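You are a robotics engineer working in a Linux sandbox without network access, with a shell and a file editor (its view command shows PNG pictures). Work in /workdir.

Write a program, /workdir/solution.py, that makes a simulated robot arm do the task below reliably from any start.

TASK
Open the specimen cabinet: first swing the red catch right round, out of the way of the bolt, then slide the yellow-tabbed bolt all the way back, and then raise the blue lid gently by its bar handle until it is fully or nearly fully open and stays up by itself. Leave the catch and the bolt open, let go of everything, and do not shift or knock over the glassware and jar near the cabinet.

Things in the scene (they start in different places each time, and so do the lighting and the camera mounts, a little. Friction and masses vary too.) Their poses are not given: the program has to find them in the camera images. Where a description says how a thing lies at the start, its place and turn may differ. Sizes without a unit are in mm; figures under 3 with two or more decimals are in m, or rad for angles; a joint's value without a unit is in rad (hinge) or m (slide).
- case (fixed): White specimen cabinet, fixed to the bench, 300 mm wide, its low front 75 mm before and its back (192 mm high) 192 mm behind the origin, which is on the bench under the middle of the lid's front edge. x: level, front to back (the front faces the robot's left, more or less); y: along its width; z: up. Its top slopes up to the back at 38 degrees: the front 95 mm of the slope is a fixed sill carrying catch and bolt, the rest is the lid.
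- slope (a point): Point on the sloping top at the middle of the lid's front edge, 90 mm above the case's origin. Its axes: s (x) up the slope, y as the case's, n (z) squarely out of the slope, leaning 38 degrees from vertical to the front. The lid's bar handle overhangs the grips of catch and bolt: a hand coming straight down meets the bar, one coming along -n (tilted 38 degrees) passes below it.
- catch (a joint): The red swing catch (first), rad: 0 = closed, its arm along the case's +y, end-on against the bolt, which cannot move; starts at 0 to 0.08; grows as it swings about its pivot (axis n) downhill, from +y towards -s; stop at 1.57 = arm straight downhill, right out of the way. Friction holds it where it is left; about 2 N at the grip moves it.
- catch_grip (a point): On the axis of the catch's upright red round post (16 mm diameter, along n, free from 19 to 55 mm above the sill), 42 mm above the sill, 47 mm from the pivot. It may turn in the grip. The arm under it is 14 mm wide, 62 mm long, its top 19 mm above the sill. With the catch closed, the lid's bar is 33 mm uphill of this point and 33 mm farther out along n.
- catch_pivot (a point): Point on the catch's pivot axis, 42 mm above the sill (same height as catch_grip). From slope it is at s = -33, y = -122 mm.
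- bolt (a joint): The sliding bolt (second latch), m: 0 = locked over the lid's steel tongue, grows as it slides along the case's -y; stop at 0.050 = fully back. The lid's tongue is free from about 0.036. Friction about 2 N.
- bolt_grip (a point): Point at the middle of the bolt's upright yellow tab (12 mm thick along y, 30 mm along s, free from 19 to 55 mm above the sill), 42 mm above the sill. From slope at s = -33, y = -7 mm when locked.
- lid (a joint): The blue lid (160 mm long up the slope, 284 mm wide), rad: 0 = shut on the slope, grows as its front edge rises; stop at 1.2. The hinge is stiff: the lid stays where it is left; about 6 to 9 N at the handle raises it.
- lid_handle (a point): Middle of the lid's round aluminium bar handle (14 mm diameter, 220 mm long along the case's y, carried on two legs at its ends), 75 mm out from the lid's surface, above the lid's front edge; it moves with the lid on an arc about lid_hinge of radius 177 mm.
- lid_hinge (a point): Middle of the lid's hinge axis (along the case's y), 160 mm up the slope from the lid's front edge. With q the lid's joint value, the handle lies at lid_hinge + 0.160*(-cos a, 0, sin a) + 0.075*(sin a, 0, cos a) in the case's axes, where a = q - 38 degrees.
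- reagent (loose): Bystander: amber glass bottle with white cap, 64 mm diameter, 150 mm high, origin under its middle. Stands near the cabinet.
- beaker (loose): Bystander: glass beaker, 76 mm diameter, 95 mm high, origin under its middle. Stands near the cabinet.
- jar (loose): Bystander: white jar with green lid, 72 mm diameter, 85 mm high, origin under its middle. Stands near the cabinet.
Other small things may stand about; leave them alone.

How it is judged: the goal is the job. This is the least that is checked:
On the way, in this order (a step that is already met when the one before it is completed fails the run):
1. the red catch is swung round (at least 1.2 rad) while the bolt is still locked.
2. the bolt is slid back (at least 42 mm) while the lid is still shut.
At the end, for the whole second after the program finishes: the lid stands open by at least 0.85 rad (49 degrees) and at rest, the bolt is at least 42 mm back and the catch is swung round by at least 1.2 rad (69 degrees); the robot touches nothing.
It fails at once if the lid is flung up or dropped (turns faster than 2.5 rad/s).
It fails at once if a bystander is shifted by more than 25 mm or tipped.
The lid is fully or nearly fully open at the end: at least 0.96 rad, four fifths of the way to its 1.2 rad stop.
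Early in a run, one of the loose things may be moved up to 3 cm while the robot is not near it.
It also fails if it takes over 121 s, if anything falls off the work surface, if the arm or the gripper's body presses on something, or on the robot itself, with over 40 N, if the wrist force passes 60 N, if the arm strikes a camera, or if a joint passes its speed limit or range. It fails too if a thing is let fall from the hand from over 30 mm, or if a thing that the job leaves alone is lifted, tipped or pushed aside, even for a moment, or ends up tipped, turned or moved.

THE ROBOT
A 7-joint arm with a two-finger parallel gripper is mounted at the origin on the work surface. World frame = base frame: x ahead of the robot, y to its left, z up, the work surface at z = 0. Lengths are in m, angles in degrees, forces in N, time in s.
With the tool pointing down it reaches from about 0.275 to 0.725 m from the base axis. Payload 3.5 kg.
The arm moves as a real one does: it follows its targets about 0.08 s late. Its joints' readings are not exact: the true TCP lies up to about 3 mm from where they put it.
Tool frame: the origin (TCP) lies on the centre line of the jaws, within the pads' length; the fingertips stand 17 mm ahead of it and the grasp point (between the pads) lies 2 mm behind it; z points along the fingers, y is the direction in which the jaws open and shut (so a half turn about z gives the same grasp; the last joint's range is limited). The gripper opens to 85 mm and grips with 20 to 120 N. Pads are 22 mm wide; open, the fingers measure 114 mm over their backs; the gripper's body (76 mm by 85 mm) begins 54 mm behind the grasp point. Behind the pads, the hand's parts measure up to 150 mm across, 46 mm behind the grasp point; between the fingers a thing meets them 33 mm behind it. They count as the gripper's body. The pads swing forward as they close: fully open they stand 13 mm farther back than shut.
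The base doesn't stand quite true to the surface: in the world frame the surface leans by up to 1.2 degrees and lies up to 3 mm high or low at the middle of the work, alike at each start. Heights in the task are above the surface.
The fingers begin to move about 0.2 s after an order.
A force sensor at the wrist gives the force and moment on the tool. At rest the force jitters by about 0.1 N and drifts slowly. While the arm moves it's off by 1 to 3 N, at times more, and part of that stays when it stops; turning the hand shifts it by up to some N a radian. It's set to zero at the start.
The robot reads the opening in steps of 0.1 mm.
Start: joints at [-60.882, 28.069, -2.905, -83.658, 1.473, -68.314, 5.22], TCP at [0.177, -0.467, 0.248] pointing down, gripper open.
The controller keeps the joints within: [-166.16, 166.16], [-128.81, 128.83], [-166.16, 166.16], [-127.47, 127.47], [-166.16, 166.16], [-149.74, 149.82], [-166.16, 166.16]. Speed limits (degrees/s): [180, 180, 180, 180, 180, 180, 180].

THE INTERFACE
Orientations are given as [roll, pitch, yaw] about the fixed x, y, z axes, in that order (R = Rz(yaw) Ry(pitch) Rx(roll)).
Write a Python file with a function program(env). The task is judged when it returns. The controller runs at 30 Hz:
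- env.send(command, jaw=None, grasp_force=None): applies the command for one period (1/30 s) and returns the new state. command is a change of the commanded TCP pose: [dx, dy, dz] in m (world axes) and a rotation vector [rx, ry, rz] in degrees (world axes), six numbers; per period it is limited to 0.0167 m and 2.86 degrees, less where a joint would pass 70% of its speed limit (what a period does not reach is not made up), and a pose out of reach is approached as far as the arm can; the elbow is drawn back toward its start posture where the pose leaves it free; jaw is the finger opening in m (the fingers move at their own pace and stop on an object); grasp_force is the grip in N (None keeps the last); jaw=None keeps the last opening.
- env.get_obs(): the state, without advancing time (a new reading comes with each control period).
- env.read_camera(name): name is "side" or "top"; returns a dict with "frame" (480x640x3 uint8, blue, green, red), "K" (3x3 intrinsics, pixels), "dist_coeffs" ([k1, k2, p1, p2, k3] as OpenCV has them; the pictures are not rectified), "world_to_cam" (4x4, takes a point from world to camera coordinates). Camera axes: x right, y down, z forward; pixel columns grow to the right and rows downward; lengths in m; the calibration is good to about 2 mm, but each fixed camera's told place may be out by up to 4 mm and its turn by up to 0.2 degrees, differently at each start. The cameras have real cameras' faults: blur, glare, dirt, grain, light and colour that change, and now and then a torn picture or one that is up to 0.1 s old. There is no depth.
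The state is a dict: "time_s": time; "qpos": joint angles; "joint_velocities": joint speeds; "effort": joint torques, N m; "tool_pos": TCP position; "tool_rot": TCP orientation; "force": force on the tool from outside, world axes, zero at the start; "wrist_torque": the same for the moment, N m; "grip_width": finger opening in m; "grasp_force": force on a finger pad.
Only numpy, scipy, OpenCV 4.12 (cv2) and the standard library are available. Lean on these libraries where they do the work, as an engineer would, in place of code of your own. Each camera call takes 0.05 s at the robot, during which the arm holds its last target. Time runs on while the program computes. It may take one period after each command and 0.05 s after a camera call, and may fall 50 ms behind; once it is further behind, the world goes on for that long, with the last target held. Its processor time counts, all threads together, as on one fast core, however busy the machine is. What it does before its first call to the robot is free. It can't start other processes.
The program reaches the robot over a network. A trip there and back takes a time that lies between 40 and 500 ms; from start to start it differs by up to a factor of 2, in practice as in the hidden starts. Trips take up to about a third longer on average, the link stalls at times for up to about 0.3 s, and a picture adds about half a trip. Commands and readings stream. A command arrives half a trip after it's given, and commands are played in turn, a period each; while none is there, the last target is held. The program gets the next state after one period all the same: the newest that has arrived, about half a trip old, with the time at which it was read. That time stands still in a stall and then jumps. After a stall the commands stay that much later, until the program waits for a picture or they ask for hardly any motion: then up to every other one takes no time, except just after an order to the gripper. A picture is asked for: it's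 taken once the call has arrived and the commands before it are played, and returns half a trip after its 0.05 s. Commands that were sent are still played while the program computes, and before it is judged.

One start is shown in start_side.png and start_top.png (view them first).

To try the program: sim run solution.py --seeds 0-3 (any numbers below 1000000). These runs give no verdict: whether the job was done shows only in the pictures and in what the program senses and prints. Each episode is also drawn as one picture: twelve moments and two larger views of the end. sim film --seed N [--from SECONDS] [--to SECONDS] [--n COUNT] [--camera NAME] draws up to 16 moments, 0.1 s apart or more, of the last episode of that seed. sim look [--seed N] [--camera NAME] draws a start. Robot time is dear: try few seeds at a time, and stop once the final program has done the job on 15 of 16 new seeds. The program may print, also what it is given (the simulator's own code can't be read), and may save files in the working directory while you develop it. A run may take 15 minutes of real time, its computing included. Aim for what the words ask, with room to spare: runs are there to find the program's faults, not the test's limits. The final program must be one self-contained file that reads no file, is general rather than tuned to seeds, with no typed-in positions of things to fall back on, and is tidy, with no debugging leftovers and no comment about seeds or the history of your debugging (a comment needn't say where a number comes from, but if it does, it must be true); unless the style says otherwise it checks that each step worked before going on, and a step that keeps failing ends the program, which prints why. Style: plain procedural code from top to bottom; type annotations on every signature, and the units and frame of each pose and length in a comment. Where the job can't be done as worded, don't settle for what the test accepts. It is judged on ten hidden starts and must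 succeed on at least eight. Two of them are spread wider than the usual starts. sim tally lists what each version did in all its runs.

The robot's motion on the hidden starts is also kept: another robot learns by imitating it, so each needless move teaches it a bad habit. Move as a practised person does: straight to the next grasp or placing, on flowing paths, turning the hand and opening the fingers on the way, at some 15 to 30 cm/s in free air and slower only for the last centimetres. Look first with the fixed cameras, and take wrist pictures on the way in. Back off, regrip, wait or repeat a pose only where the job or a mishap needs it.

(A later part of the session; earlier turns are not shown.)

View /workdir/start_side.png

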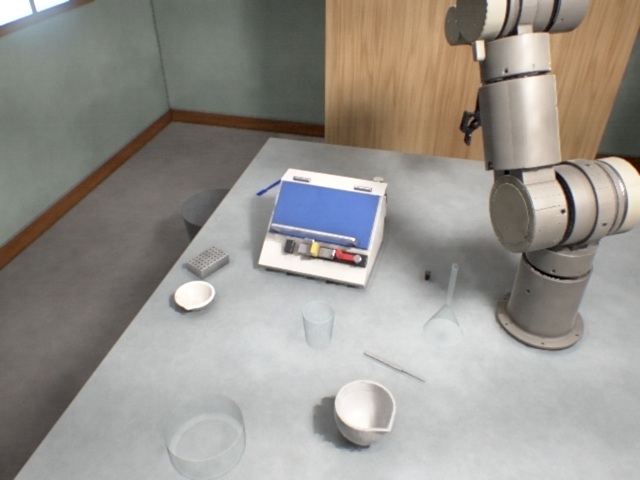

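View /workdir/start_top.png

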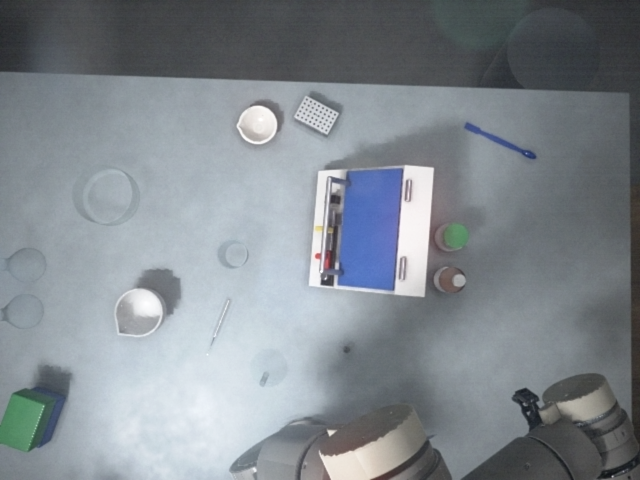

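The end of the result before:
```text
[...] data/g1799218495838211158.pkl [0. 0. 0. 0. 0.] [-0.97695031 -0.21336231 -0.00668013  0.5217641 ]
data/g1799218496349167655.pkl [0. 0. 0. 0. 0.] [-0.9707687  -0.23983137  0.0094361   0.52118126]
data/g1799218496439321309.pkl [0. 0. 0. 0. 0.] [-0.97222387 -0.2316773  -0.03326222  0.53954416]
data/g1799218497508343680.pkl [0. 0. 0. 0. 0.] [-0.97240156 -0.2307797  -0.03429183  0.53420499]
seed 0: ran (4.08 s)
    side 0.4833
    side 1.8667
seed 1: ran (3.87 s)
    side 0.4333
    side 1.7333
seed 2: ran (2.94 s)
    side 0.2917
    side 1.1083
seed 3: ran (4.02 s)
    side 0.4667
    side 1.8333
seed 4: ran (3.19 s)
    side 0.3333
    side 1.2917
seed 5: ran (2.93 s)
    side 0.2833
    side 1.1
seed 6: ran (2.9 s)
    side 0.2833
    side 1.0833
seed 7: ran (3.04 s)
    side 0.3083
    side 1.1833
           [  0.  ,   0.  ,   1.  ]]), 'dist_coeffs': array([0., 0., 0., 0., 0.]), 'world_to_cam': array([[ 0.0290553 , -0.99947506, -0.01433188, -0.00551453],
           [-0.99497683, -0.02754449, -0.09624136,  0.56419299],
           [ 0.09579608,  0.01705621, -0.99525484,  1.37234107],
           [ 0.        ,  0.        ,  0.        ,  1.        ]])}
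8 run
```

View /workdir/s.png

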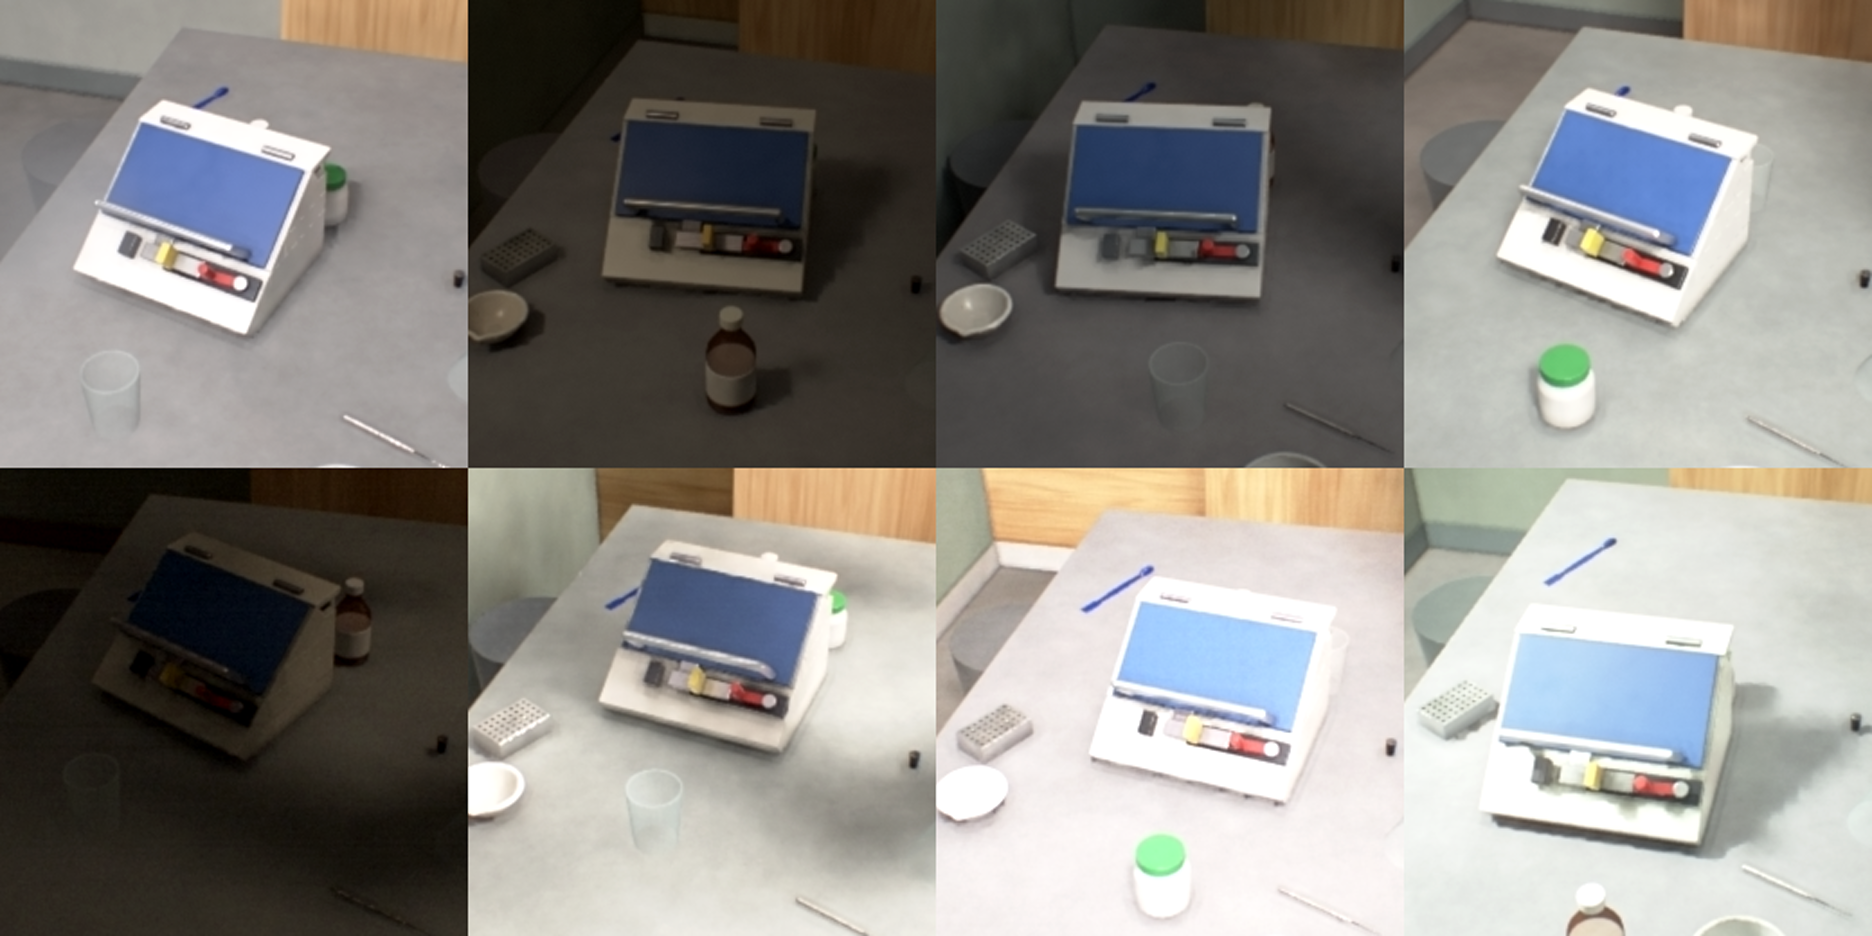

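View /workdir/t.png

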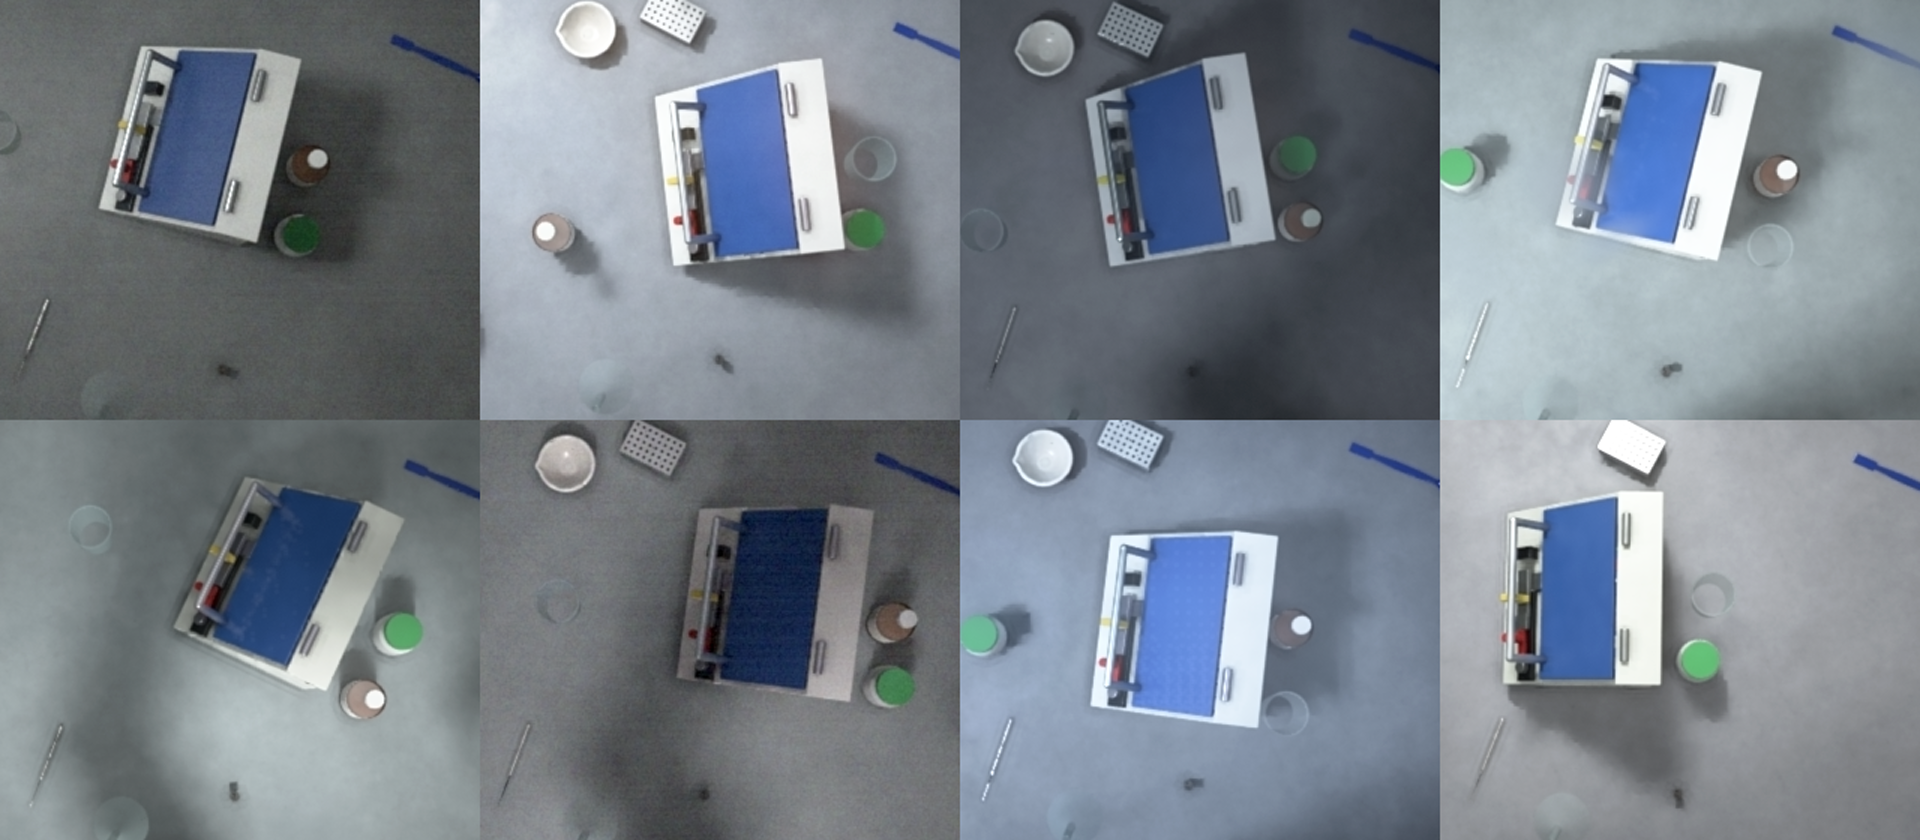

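```bash
cd /workdir; cat > vis.py <<'E'
import cv2
import numpy as np
from scipy.ndimage import map_coordinates
from scipy.optimize import least_squares
from scipy.spatial.transform import Rotation
SLOPE=np.radians(38)
S=np.array([np.cos(SLOPE),0,np.sin(SLOPE)]);Y=np.array([0,1.,0]);N=np.array([-np.sin(SLOPE),0,np.cos(SLOPE)])
def on_slope(s,y,n): return np.array([0,0,.09])+s*S+y*Y+n*N
def case_pose(p):
    T=np.eye(4);T[:3,:3]=(Rotation.from_rotvec([p[4],p[5],0])*Rotation.from_rotvec([0,0,p[3]])).as_matrix();T[:3,3]=p[:3];return T
def project(cam,T,pts):
    M=cam['world_to_cam']@T
    return cv2.projectPoints(np.ascontiguousarray(pts@M[:3,:3].T+M[:3,3]),np.zeros(3),np.zeros(3),cam['K'],cam['dist_coeffs'])[0][:,0]
def back(cam,px,z):
    r=cv2.undistortPoints(np.asarray(px,float).reshape(-1,1,2),cam['K'],cam['dist_coeffs'])[:,0]
    W=np.linalg.inv(cam['world_to_cam']);d=np.c_[r,np.ones(len(r))]@W[:3,:3].T
    return W[:3,3]+d*((z-W[2,3])/d[:,2:])
def blueness(f):
    g=cv2.GaussianBlur(f.astype(np.float32),(0,0),1.0)
    return (g[...,0]-g[...,2])/(g[...,0]+g[...,2]+10)
E
cat > v2.py <<'E'
from vis import *
import pickle,glob
fs=sorted(glob.glob('data/g*.pkl'));T=[];Sd=[]
for f in fs:
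    d=pickle.load(open(f,'rb'))
    Sd.append(np.clip(blueness(d['f'][0][1]['frame'])*400+60,0,255).astype(np.uint8));T.append(np.clip(blueness(d['f'][1][1]['frame'])*400+60,0,255).astype(np.uint8))
g=lambda L:cv2.vconcat([cv2.hconcat(L[:4]),cv2.hconcat(L[4:8])])
cv2.imwrite('s.png',cv2.resize(cv2.vconcat([g(Sd),g(T)]),None,fx=.7,fy=.7))
C=[]
for f in fs[:8]:
    d=pickle.load(open(f,'rb'))
C=[pickle.load(open(fs[i],'rb'))['f'][k][1]['frame'][140:320,r:r+180] for k,r in((0,210),(1,260)) for i in (0,2,6)]
cv2.imwrite('t.png',cv2.resize(cv2.vconcat([cv2.hconcat(C[:3]),cv2.hconcat(C[3:])]),None,fx=3.6,fy=3.6,interpolation=cv2.INTER_CUBIC))
E
python3 v2.py
```

View /workdir/s.png

View /workdir/t.png

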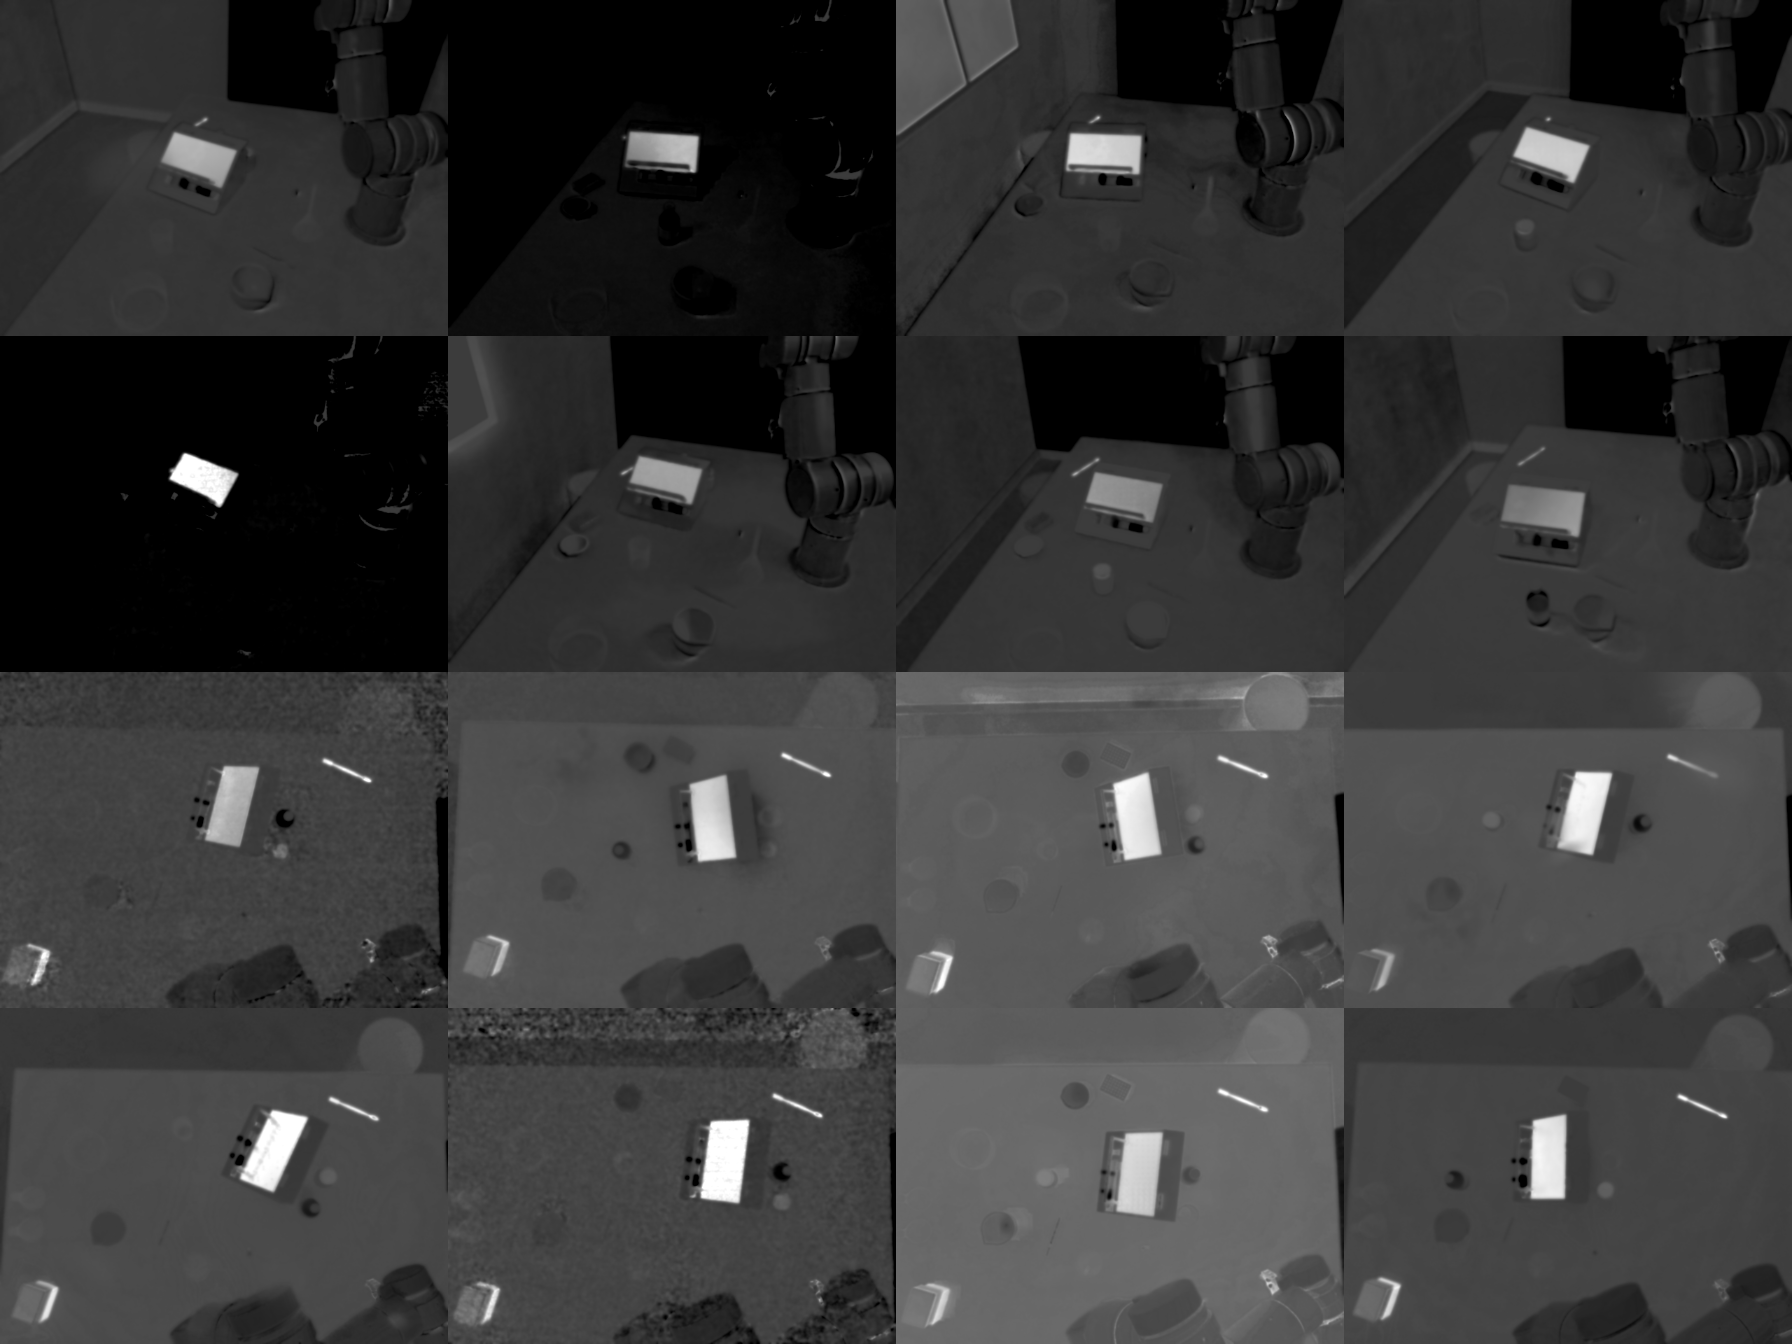

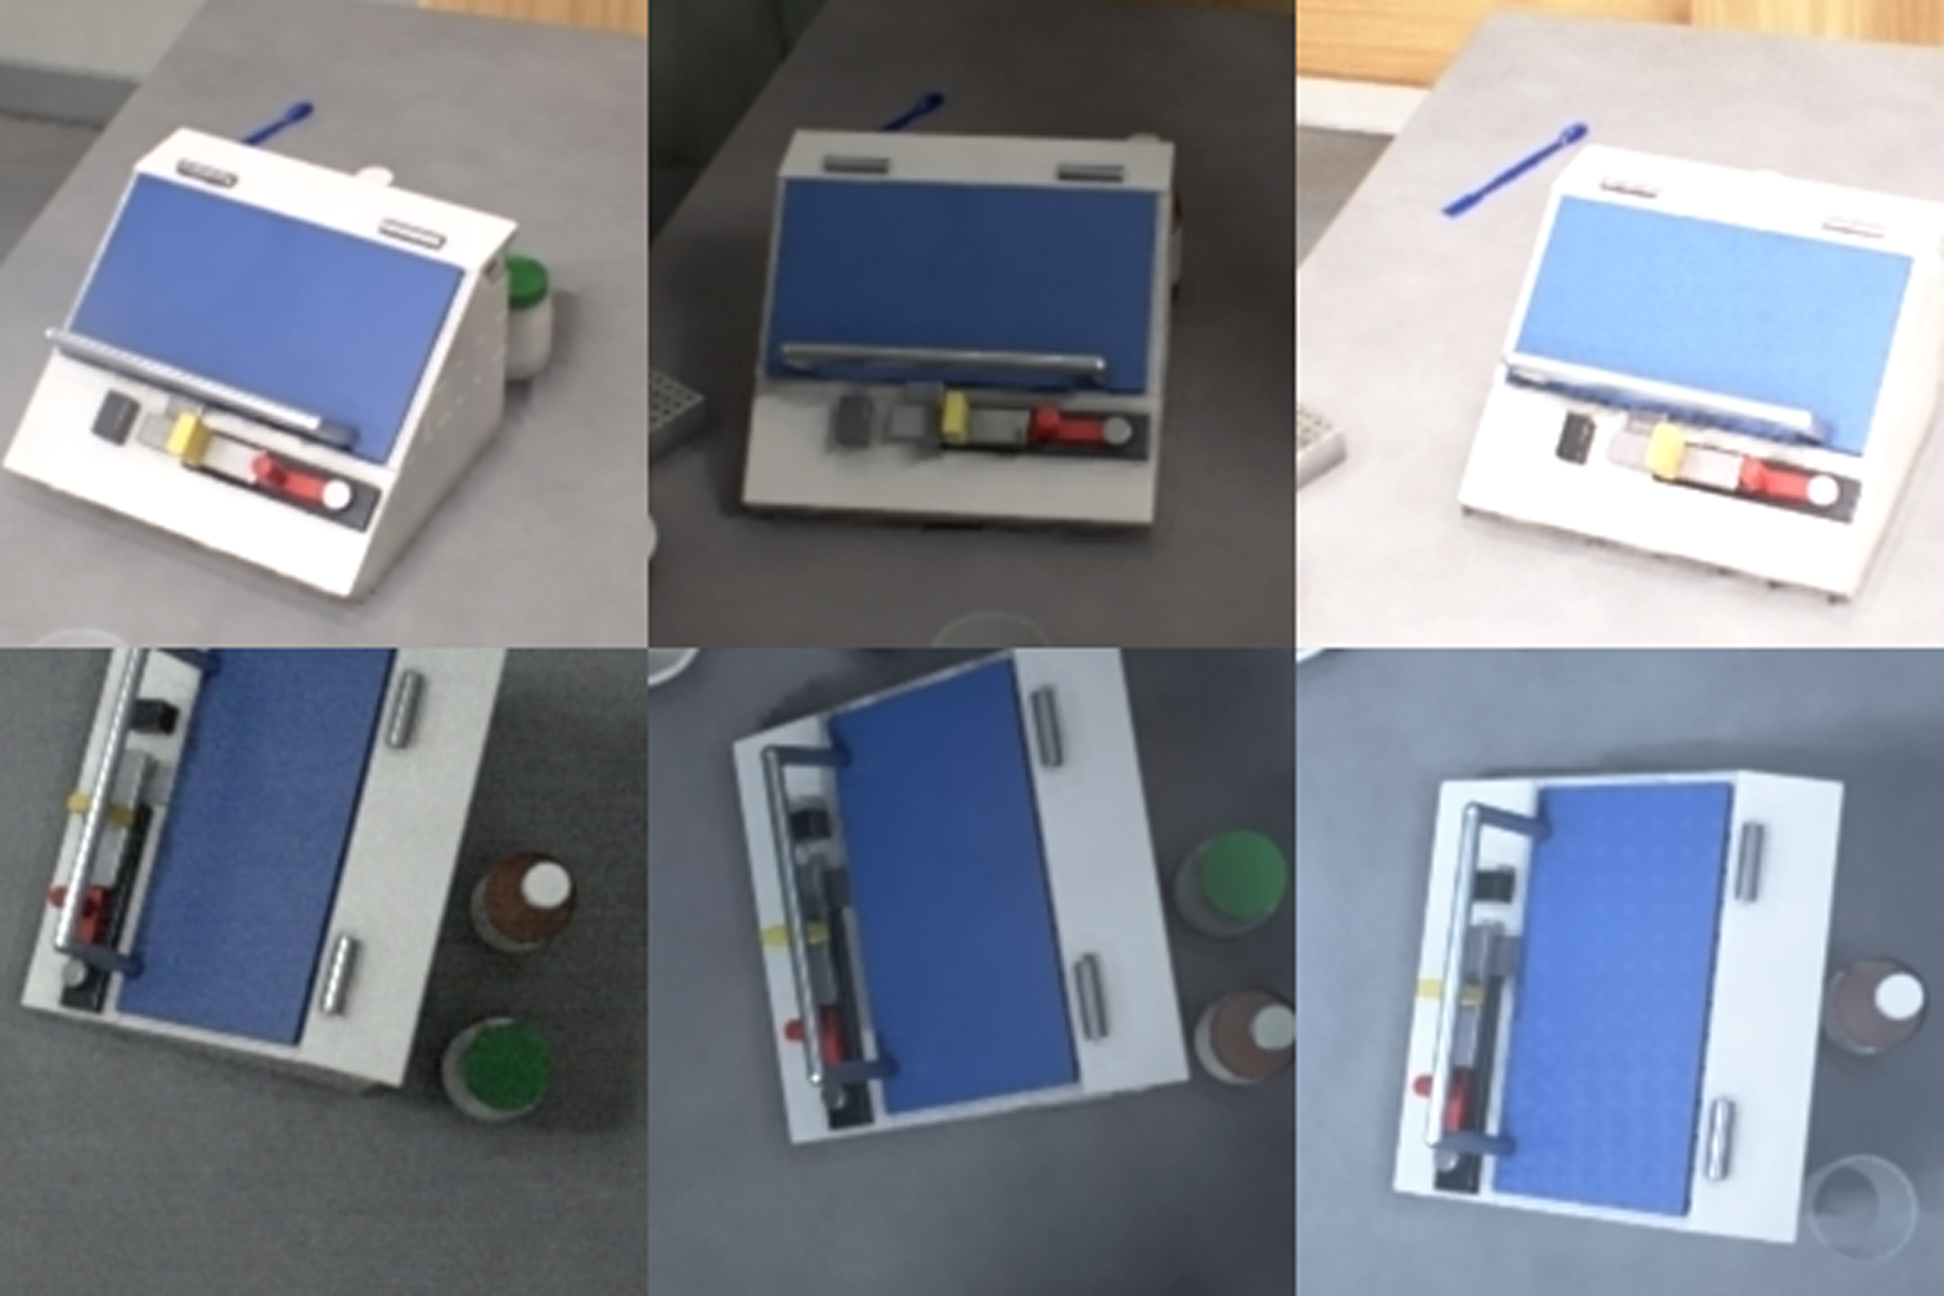

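```bash
cd /workdir; cat >> vis.py <<'E'
L,W=.160,.142
def rough(cam):
    b=blueness(cam['frame'])
    b=cv2.morphologyEx(b,cv2.MORPH_OPEN,np.ones((7,7),np.uint8))
    best=None
    for lv in np.median(b)+np.array([.08,.12,.17,.23,.3]):
        for c in cv2.findContours((b>lv).astype(np.uint8),cv2.RETR_EXTERNAL,cv2.CHAIN_APPROX_NONE)[0]:
            if cv2.contourArea(c)<2000: continue
            px=c[:,0];z=np.full((len(px),1),.139)
            for _ in range(4):
                xy=back(cam,px,z)[:,:2].astype(np.float32)
                (cx,cy),(w,h),a=cv2.minAreaRect(xy)
                a=np.radians(a if w<h else a+90);ax=np.array([np.cos(a),np.sin(a)])
                if ax[1]>0: ax=-ax
                z=.139+np.clip((xy-[cx,cy])@ax,-.07,.07)[:,None]*np.tan(SLOPE)
            err=abs(min(w,h)-.126)+abs(max(w,h)-.284)+abs(cv2.contourArea(xy)-.126*.284)/.284
            if best is None or err<best[0]: best=(err,np.r_[np.array([cx,cy])-ax*.063,0,np.arctan2(ax[1],ax[0]),0,0])
    return best
def outline(name):
    ys=np.linspace(-.134,.134,40);ss=np.linspace(.025,.150,20)
    fy=np.r_[np.linspace(-.09,-.02,12),np.linspace(.05,.09,8)] if name=='top' else np.linspace(-.136,-.128,3)
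    rows=[(L,y,1,0) for y in ys]+[(0,y,-1,0) for y in fy]+[(s,k*W,0,k) for k in(-1,1) for s in ss]
    r=np.array(rows);return on_slope(r[:,:1],r[:,1:2],0),r[:,2:3]*S+r[:,3:]*Y
def edges(cam,name,T,reach):
    f=cam['frame'].astype(np.float32)
    pts,out=outline(name);px=project(cam,T,pts)
    t=project(cam,T,pts+.001*np.cross(N,out))-px;nr=np.c_[t[:,1],-t[:,0]];nr/=np.linalg.norm(nr,axis=1)[:,None]
    nr*=np.sign(((project(cam,T,pts+.001*out)-px)*nr).sum(1))[:,None]
    deck=project(cam,T,np.array([[x,y,.192] for x in(.14,.175) for y in np.linspace(-.13,.13,9)])).round().astype(int)
    wh=np.median(f[deck[:,1],deck[:,0]],axis=0)+1
    ch=cv2.GaussianBlur(f[...,0]/wh[0]-f[...,2]/wh[2],(0,0),1.0)
    d=np.arange(-reach,reach+.01,.1);q=px[:,None]+d[None,:,None]*nr[:,None]
    smp=lambda q:map_coordinates(ch,[q[...,1],q[...,0]],order=1)
    g=smp(q-nr[:,None])-smp(q+nr[:,None]);k=g.argmax(1);st=g.max(1)
    ok=(k>0)&(k<len(d)-1)&(st>.35*np.median(st))
    return pts[ok],(px+d[k][:,None]*nr)[ok],nr[ok],out[ok],ok.mean()
def fit(cams,p,sz=.003,st=.012):
    x=np.r_[p,np.zeros(6)]
    for reach in(7,3):
        E=[edges(c,n,case_pose(x[:6]),reach) for n,c in cams.items()]
        def res(x):
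            T=case_pose(x[:6]);r=[]
            for i,(c,e) in enumerate(zip(cams.values(),E)):
                u=x[6+3*i:9+3*i]
                v=(((project(c,T,e[0])+u[:2]-e[1])*e[2]).sum(1)+u[2])/.5
                r.append(np.sign(v)*np.sqrt(np.log1p(v*v)))
            return np.concatenate(r+[x[6:]/np.tile([1.3,1.3,.7],2),[x[2]/sz],x[4:6]/st])
        x=least_squares(res,x,x_scale=np.r_[[.002]*3,[.01]*3,[1]*6],method='lm').x
    return x,E
E
cat > v3.py <<'E'
from vis import *
import pickle,glob,time
np.set_printoptions(precision=2,suppress=True,linewidth=200)
ims=[]
for f in sorted(glob.glob('data/g*.pkl')):
    d=pickle.load(open(f,'rb'))
    for k in(0,2):
        cams=dict(d['f'][k:k+2]);t=time.time();e,p=rough(cams['top']);x,E=fit(cams,p,sz=.01,st=.05)
        T=case_pose(x[:6]);o=[]
        for i,(c,ee) in enumerate(zip(cams.values(),E)):
            u=x[6+3*i:9+3*i];v=((project(c,T,ee[0])+u[:2]-ee[1])*ee[2]).sum(1)+u[2]
            o+=[np.median(abs(v)),ee[4]]+[np.median(v[ee[3]@a>.9]) for a in(S,-S,Y,-Y)]
        print('%.3f'%e,(x[:2]-p[:2])*1e3,x[:3]*1e3,np.degrees(x[3:6]),x[6:],np.array(o),'%.2f'%(time.time()-t))
    for n,c in cams.items():
        m=project(c,T,on_slope(.03,0,0)[None])[0].astype(int)-80
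        im=cv2.resize(c['frame'][m[1]:m[1]+160,m[0]:m[0]+160],None,fx=3,fy=3,interpolation=cv2.INTER_CUBIC)
        im=np.clip(im*(200/np.percentile(im,95)),0,255).astype(np.uint8)
        P=np.array([on_slope(*a) for a in[(0,W,0),(0,-W,0),(L,W,0),(L,-W,0),(-.033,-.075,.055),(-.033,-.007,.055),(0,.11,.075),(0,-.11,.075),(0,0,.075),(-.095,.15,0),(-.095,-.15,0),(-.033,-.122,.022)]]+[[.192,.15,.192],[.192,-.15,.192]])
        for q in project(c,T,P): cv2.circle(im,tuple(((q-m+.5)*3-.5).round().astype(int)),2,(0,255,0),-1)
        ims.append(im)
cv2.imwrite('s.png',cv2.vconcat([cv2.hconcat(ims[i:i+4]) for i in range(0,16,4)]))
E
python3 v3.py
```

View /workdir/s.png

```text
0.008 [ 0.83 -1.92] [701.11  23.42   3.95] [-103.25   -1.39   -0.56] [-0.81  0.95 -0.1   1.02  0.37 -0.2 ] [ 0.23  1.    0.06  1.97 -0.07 -0.02  0.2   0.99  0.01  0.07 -0.04 -0.03] 0.06
0.008 [ 0.42 -0.85] [700.81  24.47   5.74] [-103.13   -1.19   -0.8 ] [-0.95  1.15 -0.22  1.25  0.25 -0.38] [ 0.21  1.    0.03  1.81 -0.08 -0.04  0.23  1.    0.05  0.17 -0.13 -0.09] 0.05
0.007 [ 3.52 -2.59] [609.08 -64.57  -0.66] [-82.48  -1.88  -1.03] [-0.87  0.51  0.66  0.71  0.48 -0.07] [ 0.3   0.94 -0.12   nan -0.   -0.03  0.24  1.    0.    0.09 -0.04 -0.06] 0.05
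0.007 [ 3.81 -2.57] [609.28 -64.56  -0.85] [-82.53  -1.79  -1.06] [-0.87  0.41  0.6   0.63  0.52 -0.09] [ 0.27  0.92 -0.12   nan -0.01 -0.01  0.23  1.    0.02  0.06  0.01 -0.06] 0.05
0.007 [-0.53 -1.24] [625.69   3.4    8.2 ] [-82.62   0.2   -0.62] [-0.03 -0.16 -0.42  0.06  0.04 -0.29] [ 0.25  1.    0.05  1.5  -0.05 -0.04  0.21  1.   -0.    0.01 -0.02  0.02] 0.06
0.007 [-0.71 -1.43] [625.51   3.21   8.13] [-82.6    0.11  -0.59] [-0.06 -0.11 -0.37  0.11 -0.   -0.31] [ 0.29  1.    0.02  1.61 -0.07 -0.08  0.19  1.    0.01  0.01  0.02 -0.04] 0.06
0.008 [-4.22 -0.29] [667.94  -7.33   4.55] [-103.67   -0.32   -0.59] [ 0.85  0.88 -0.26  0.46 -1.36 -0.3 ] [ 0.17  1.    0.03  1.53 -0.03 -0.07  0.22  1.    0.03  0.09 -0.07 -0.01] 0.05
0.008 [-4.22 -0.3 ] [667.97  -7.34   4.57] [-103.75   -0.35   -0.56] [ 0.84  0.93 -0.23  0.5  -1.35 -0.29] [ 0.18  1.    0.02  1.52 -0.03  0.01  0.23  1.    0.03  0.11 -0.05 -0.  ] 0.05
0.007 [-0.54  1.25] [ 684.55 -107.39    7.13] [-114.41   -0.16   -0.27] [-1.49 -0.29  0.38  0.37  0.6  -0.34] [ 0.27  0.8   0.11  0.54  0.13 -0.07  0.19  1.   -0.   -0.01  0.01 -0.  ] 0.07
0.007 [-0.79  0.  ] [ 684.35 -108.88    6.94] [-114.6    -0.09   -0.13] [-0.13 -0.59 -0.63 -0.29  0.52 -0.33] [ 0.43  0.9  -0.05 -1.64 -0.12  0.03  0.14  1.    0.02  0.02  0.01 -0.01] 0.06
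0.007 [ 1.38 -3.07] [ 628.25 -136.7     3.21] [-97.07  -1.49  -1.02] [-0.45  0.12 -0.43  0.34  0.31 -0.3 ] [ 0.25  0.99  0.01  2.02 -0.06 -0.04  0.22  1.    0.01  0.02 -0.05 -0.07] 0.05
0.007 [ 1.18 -2.99] [ 627.73 -136.47    3.24] [-97.32  -1.37  -0.56] [-0.41  0.11 -0.19  0.35  0.28 -0.29] [ 0.22  0.99  0.02  2.09 -0.04 -0.01  0.23  1.    0.03 -0.   -0.06 -0.02] 0.05
0.008 [ 0.11 -0.98] [565.46 -12.46   4.38] [-97.36   0.02  -0.51] [-0.55  0.23 -0.63  0.37  0.11 -0.18] [ 0.22  0.99 -0.    0.57 -0.1  -0.07  0.23  1.   -0.01  0.06 -0.01 -0.01] 0.05
0.008 [ 0.26 -0.93] [565.61 -12.42   4.3 ] [-97.35   0.05  -0.54] [-0.52  0.21 -0.63  0.35  0.13 -0.18] [ 0.24  0.99  0.    0.56 -0.13 -0.06  0.21  1.    0.02  0.02 -0.01 -0.03] 0.05
0.007 [3.55 0.04] [616.14 143.49   6.4 ] [-89.29  -0.22  -0.61] [-0.86  0.29 -0.3   0.67  0.48 -0.34] [ 0.24  1.    0.    0.87 -0.12 -0.04  0.15  1.   -0.01  0.04 -0.01  0.02] 0.06
0.008 [ 1.84 -0.52] [616.3  143.74   6.96] [-89.29  -0.2   -0.65] [-0.86  0.35 -0.36  0.72  0.56 -0.39] [ 0.24  1.    0.02  0.8  -0.11 -0.04  0.16  1.    0.03  0.04 -0.01 -0.03] 0.06
numpy/_core/fromnumeric.py:3860: RuntimeWarning: Mean of empty slice.
  return _methods._mean(a, axis=axis, dtype=dtype,
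numpy/_core/_methods.py:144: RuntimeWarning: invalid value encountered in scalar divide
  ret = ret.dtype.type(ret / rcount)
```

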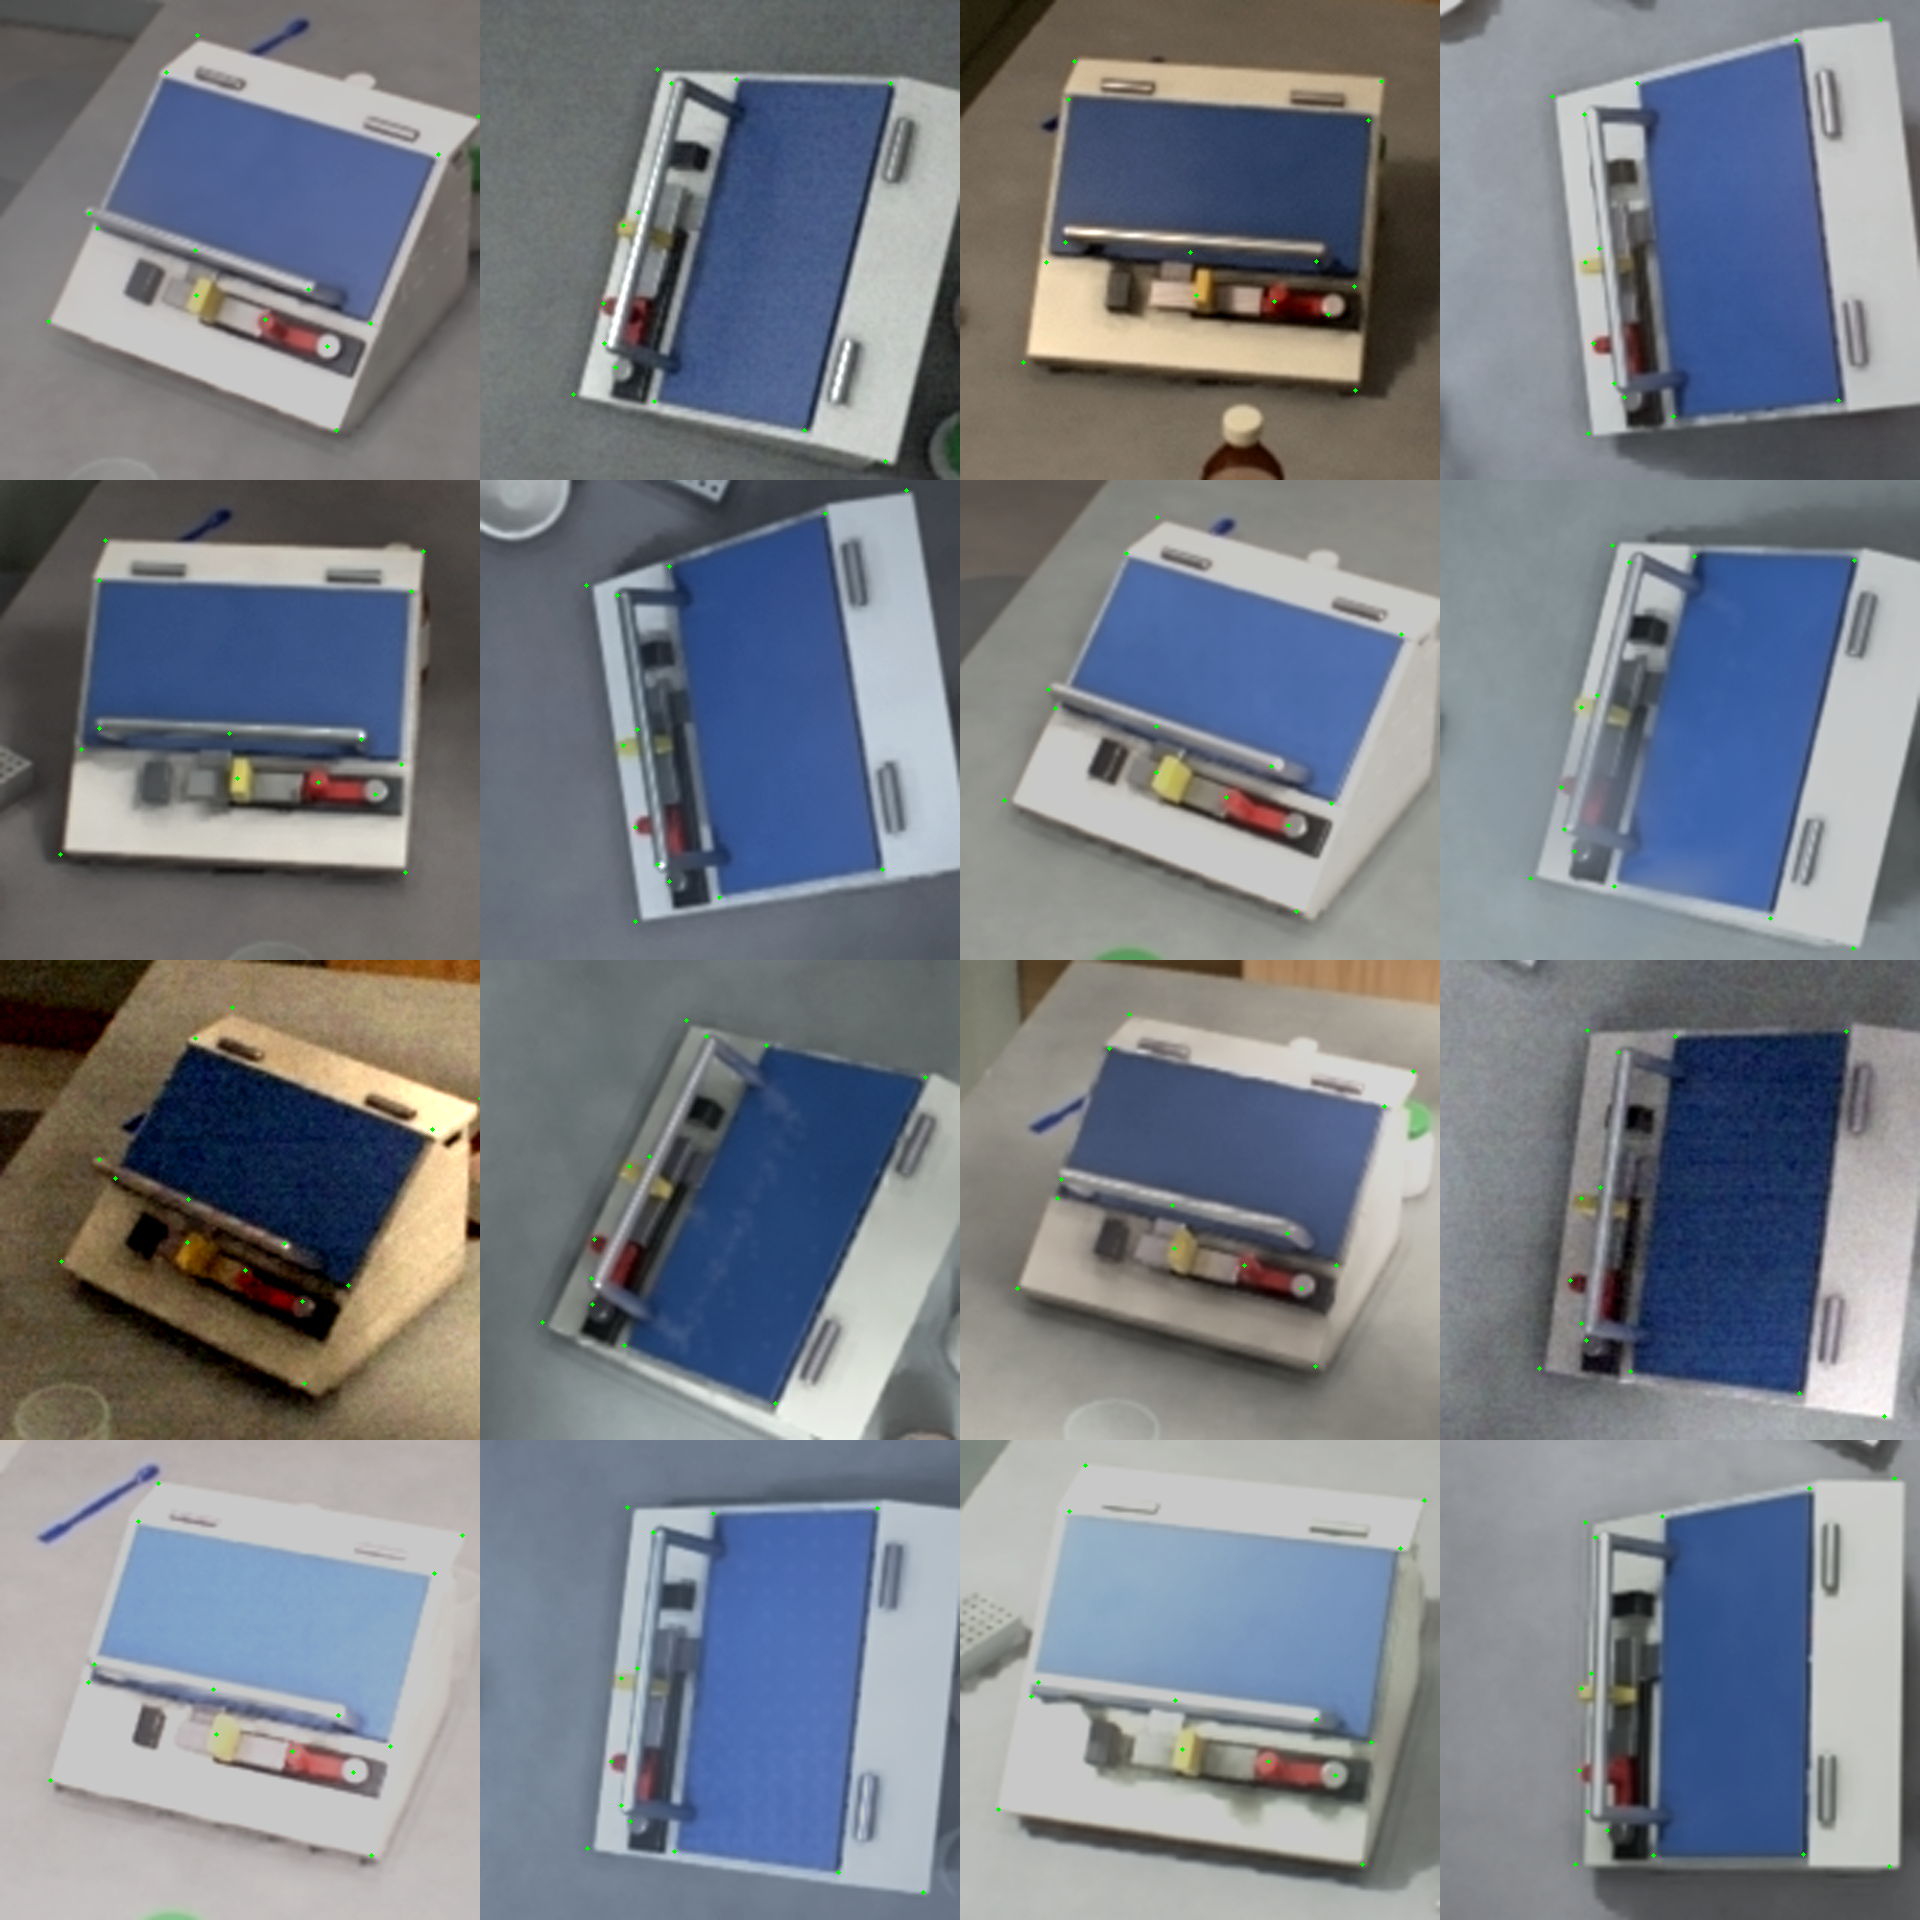

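```bash
cd /workdir; cat > v4.py <<'E'
from vis import *
import pickle,glob
np.set_printoptions(precision=2,suppress=True,linewidth=200)
# rectified mean images on planes of the model
acc={}
for f in sorted(glob.glob('data/g*.pkl')):
    d=pickle.load(open(f,'rb'))
    for k in(0,2):
        cams=dict(d['f'][k:k+2]);e,p=rough(cams['top']);x,E=fit(cams,p,sz=.003,st=.003);T=case_pose(x[:6])
        for i,(n,c) in enumerate(cams.items()):
            for h in(0,.055,.075):
                s,y=np.meshgrid(np.arange(.18,-.11,-.0005),np.arange(.16,-.16,-.0005),indexing='ij')
                q=project(c,T,on_slope(s.reshape(-1,1),y.reshape(-1,1),h))+x[6+3*i:8+3*i]
                q=q.reshape(*s.shape,2).astype(np.float32)
                im=cv2.remap(c['frame'],q[...,0],q[...,1],cv2.INTER_CUBIC).astype(float)
                acc.setdefault((n,h),[]).append(im*220/np.percentile(im,92,axis=(0,1)))
R=[]
for (n,h),v in acc.items():
    im=np.clip(np.mean(v,0),0,255).astype(np.uint8)
    P=lambda s,y:(int(round((.16-y)/.0005)),int(round((.18-s)/.0005)))
    g=(0,255,0)
    if h==0: cv2.rectangle(im,P(0,.142),P(.16,-.142),g);cv2.rectangle(im,P(-.095,.15),P(.165,-.15),g)
    if h==.055: cv2.rectangle(im,P(-.018,-.001),P(-.048,-.013),g);cv2.circle(im,P(-.035,-.075),16,g)
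    if h==.075: cv2.rectangle(im,P(.007,.11),P(-.007,-.11),g)
    R.append(im)
cv2.imwrite('s.png',cv2.vconcat([cv2.hconcat(R[:3]),cv2.hconcat(R[3:])]))
E
python3 v4.py
```

View /workdir/s.png

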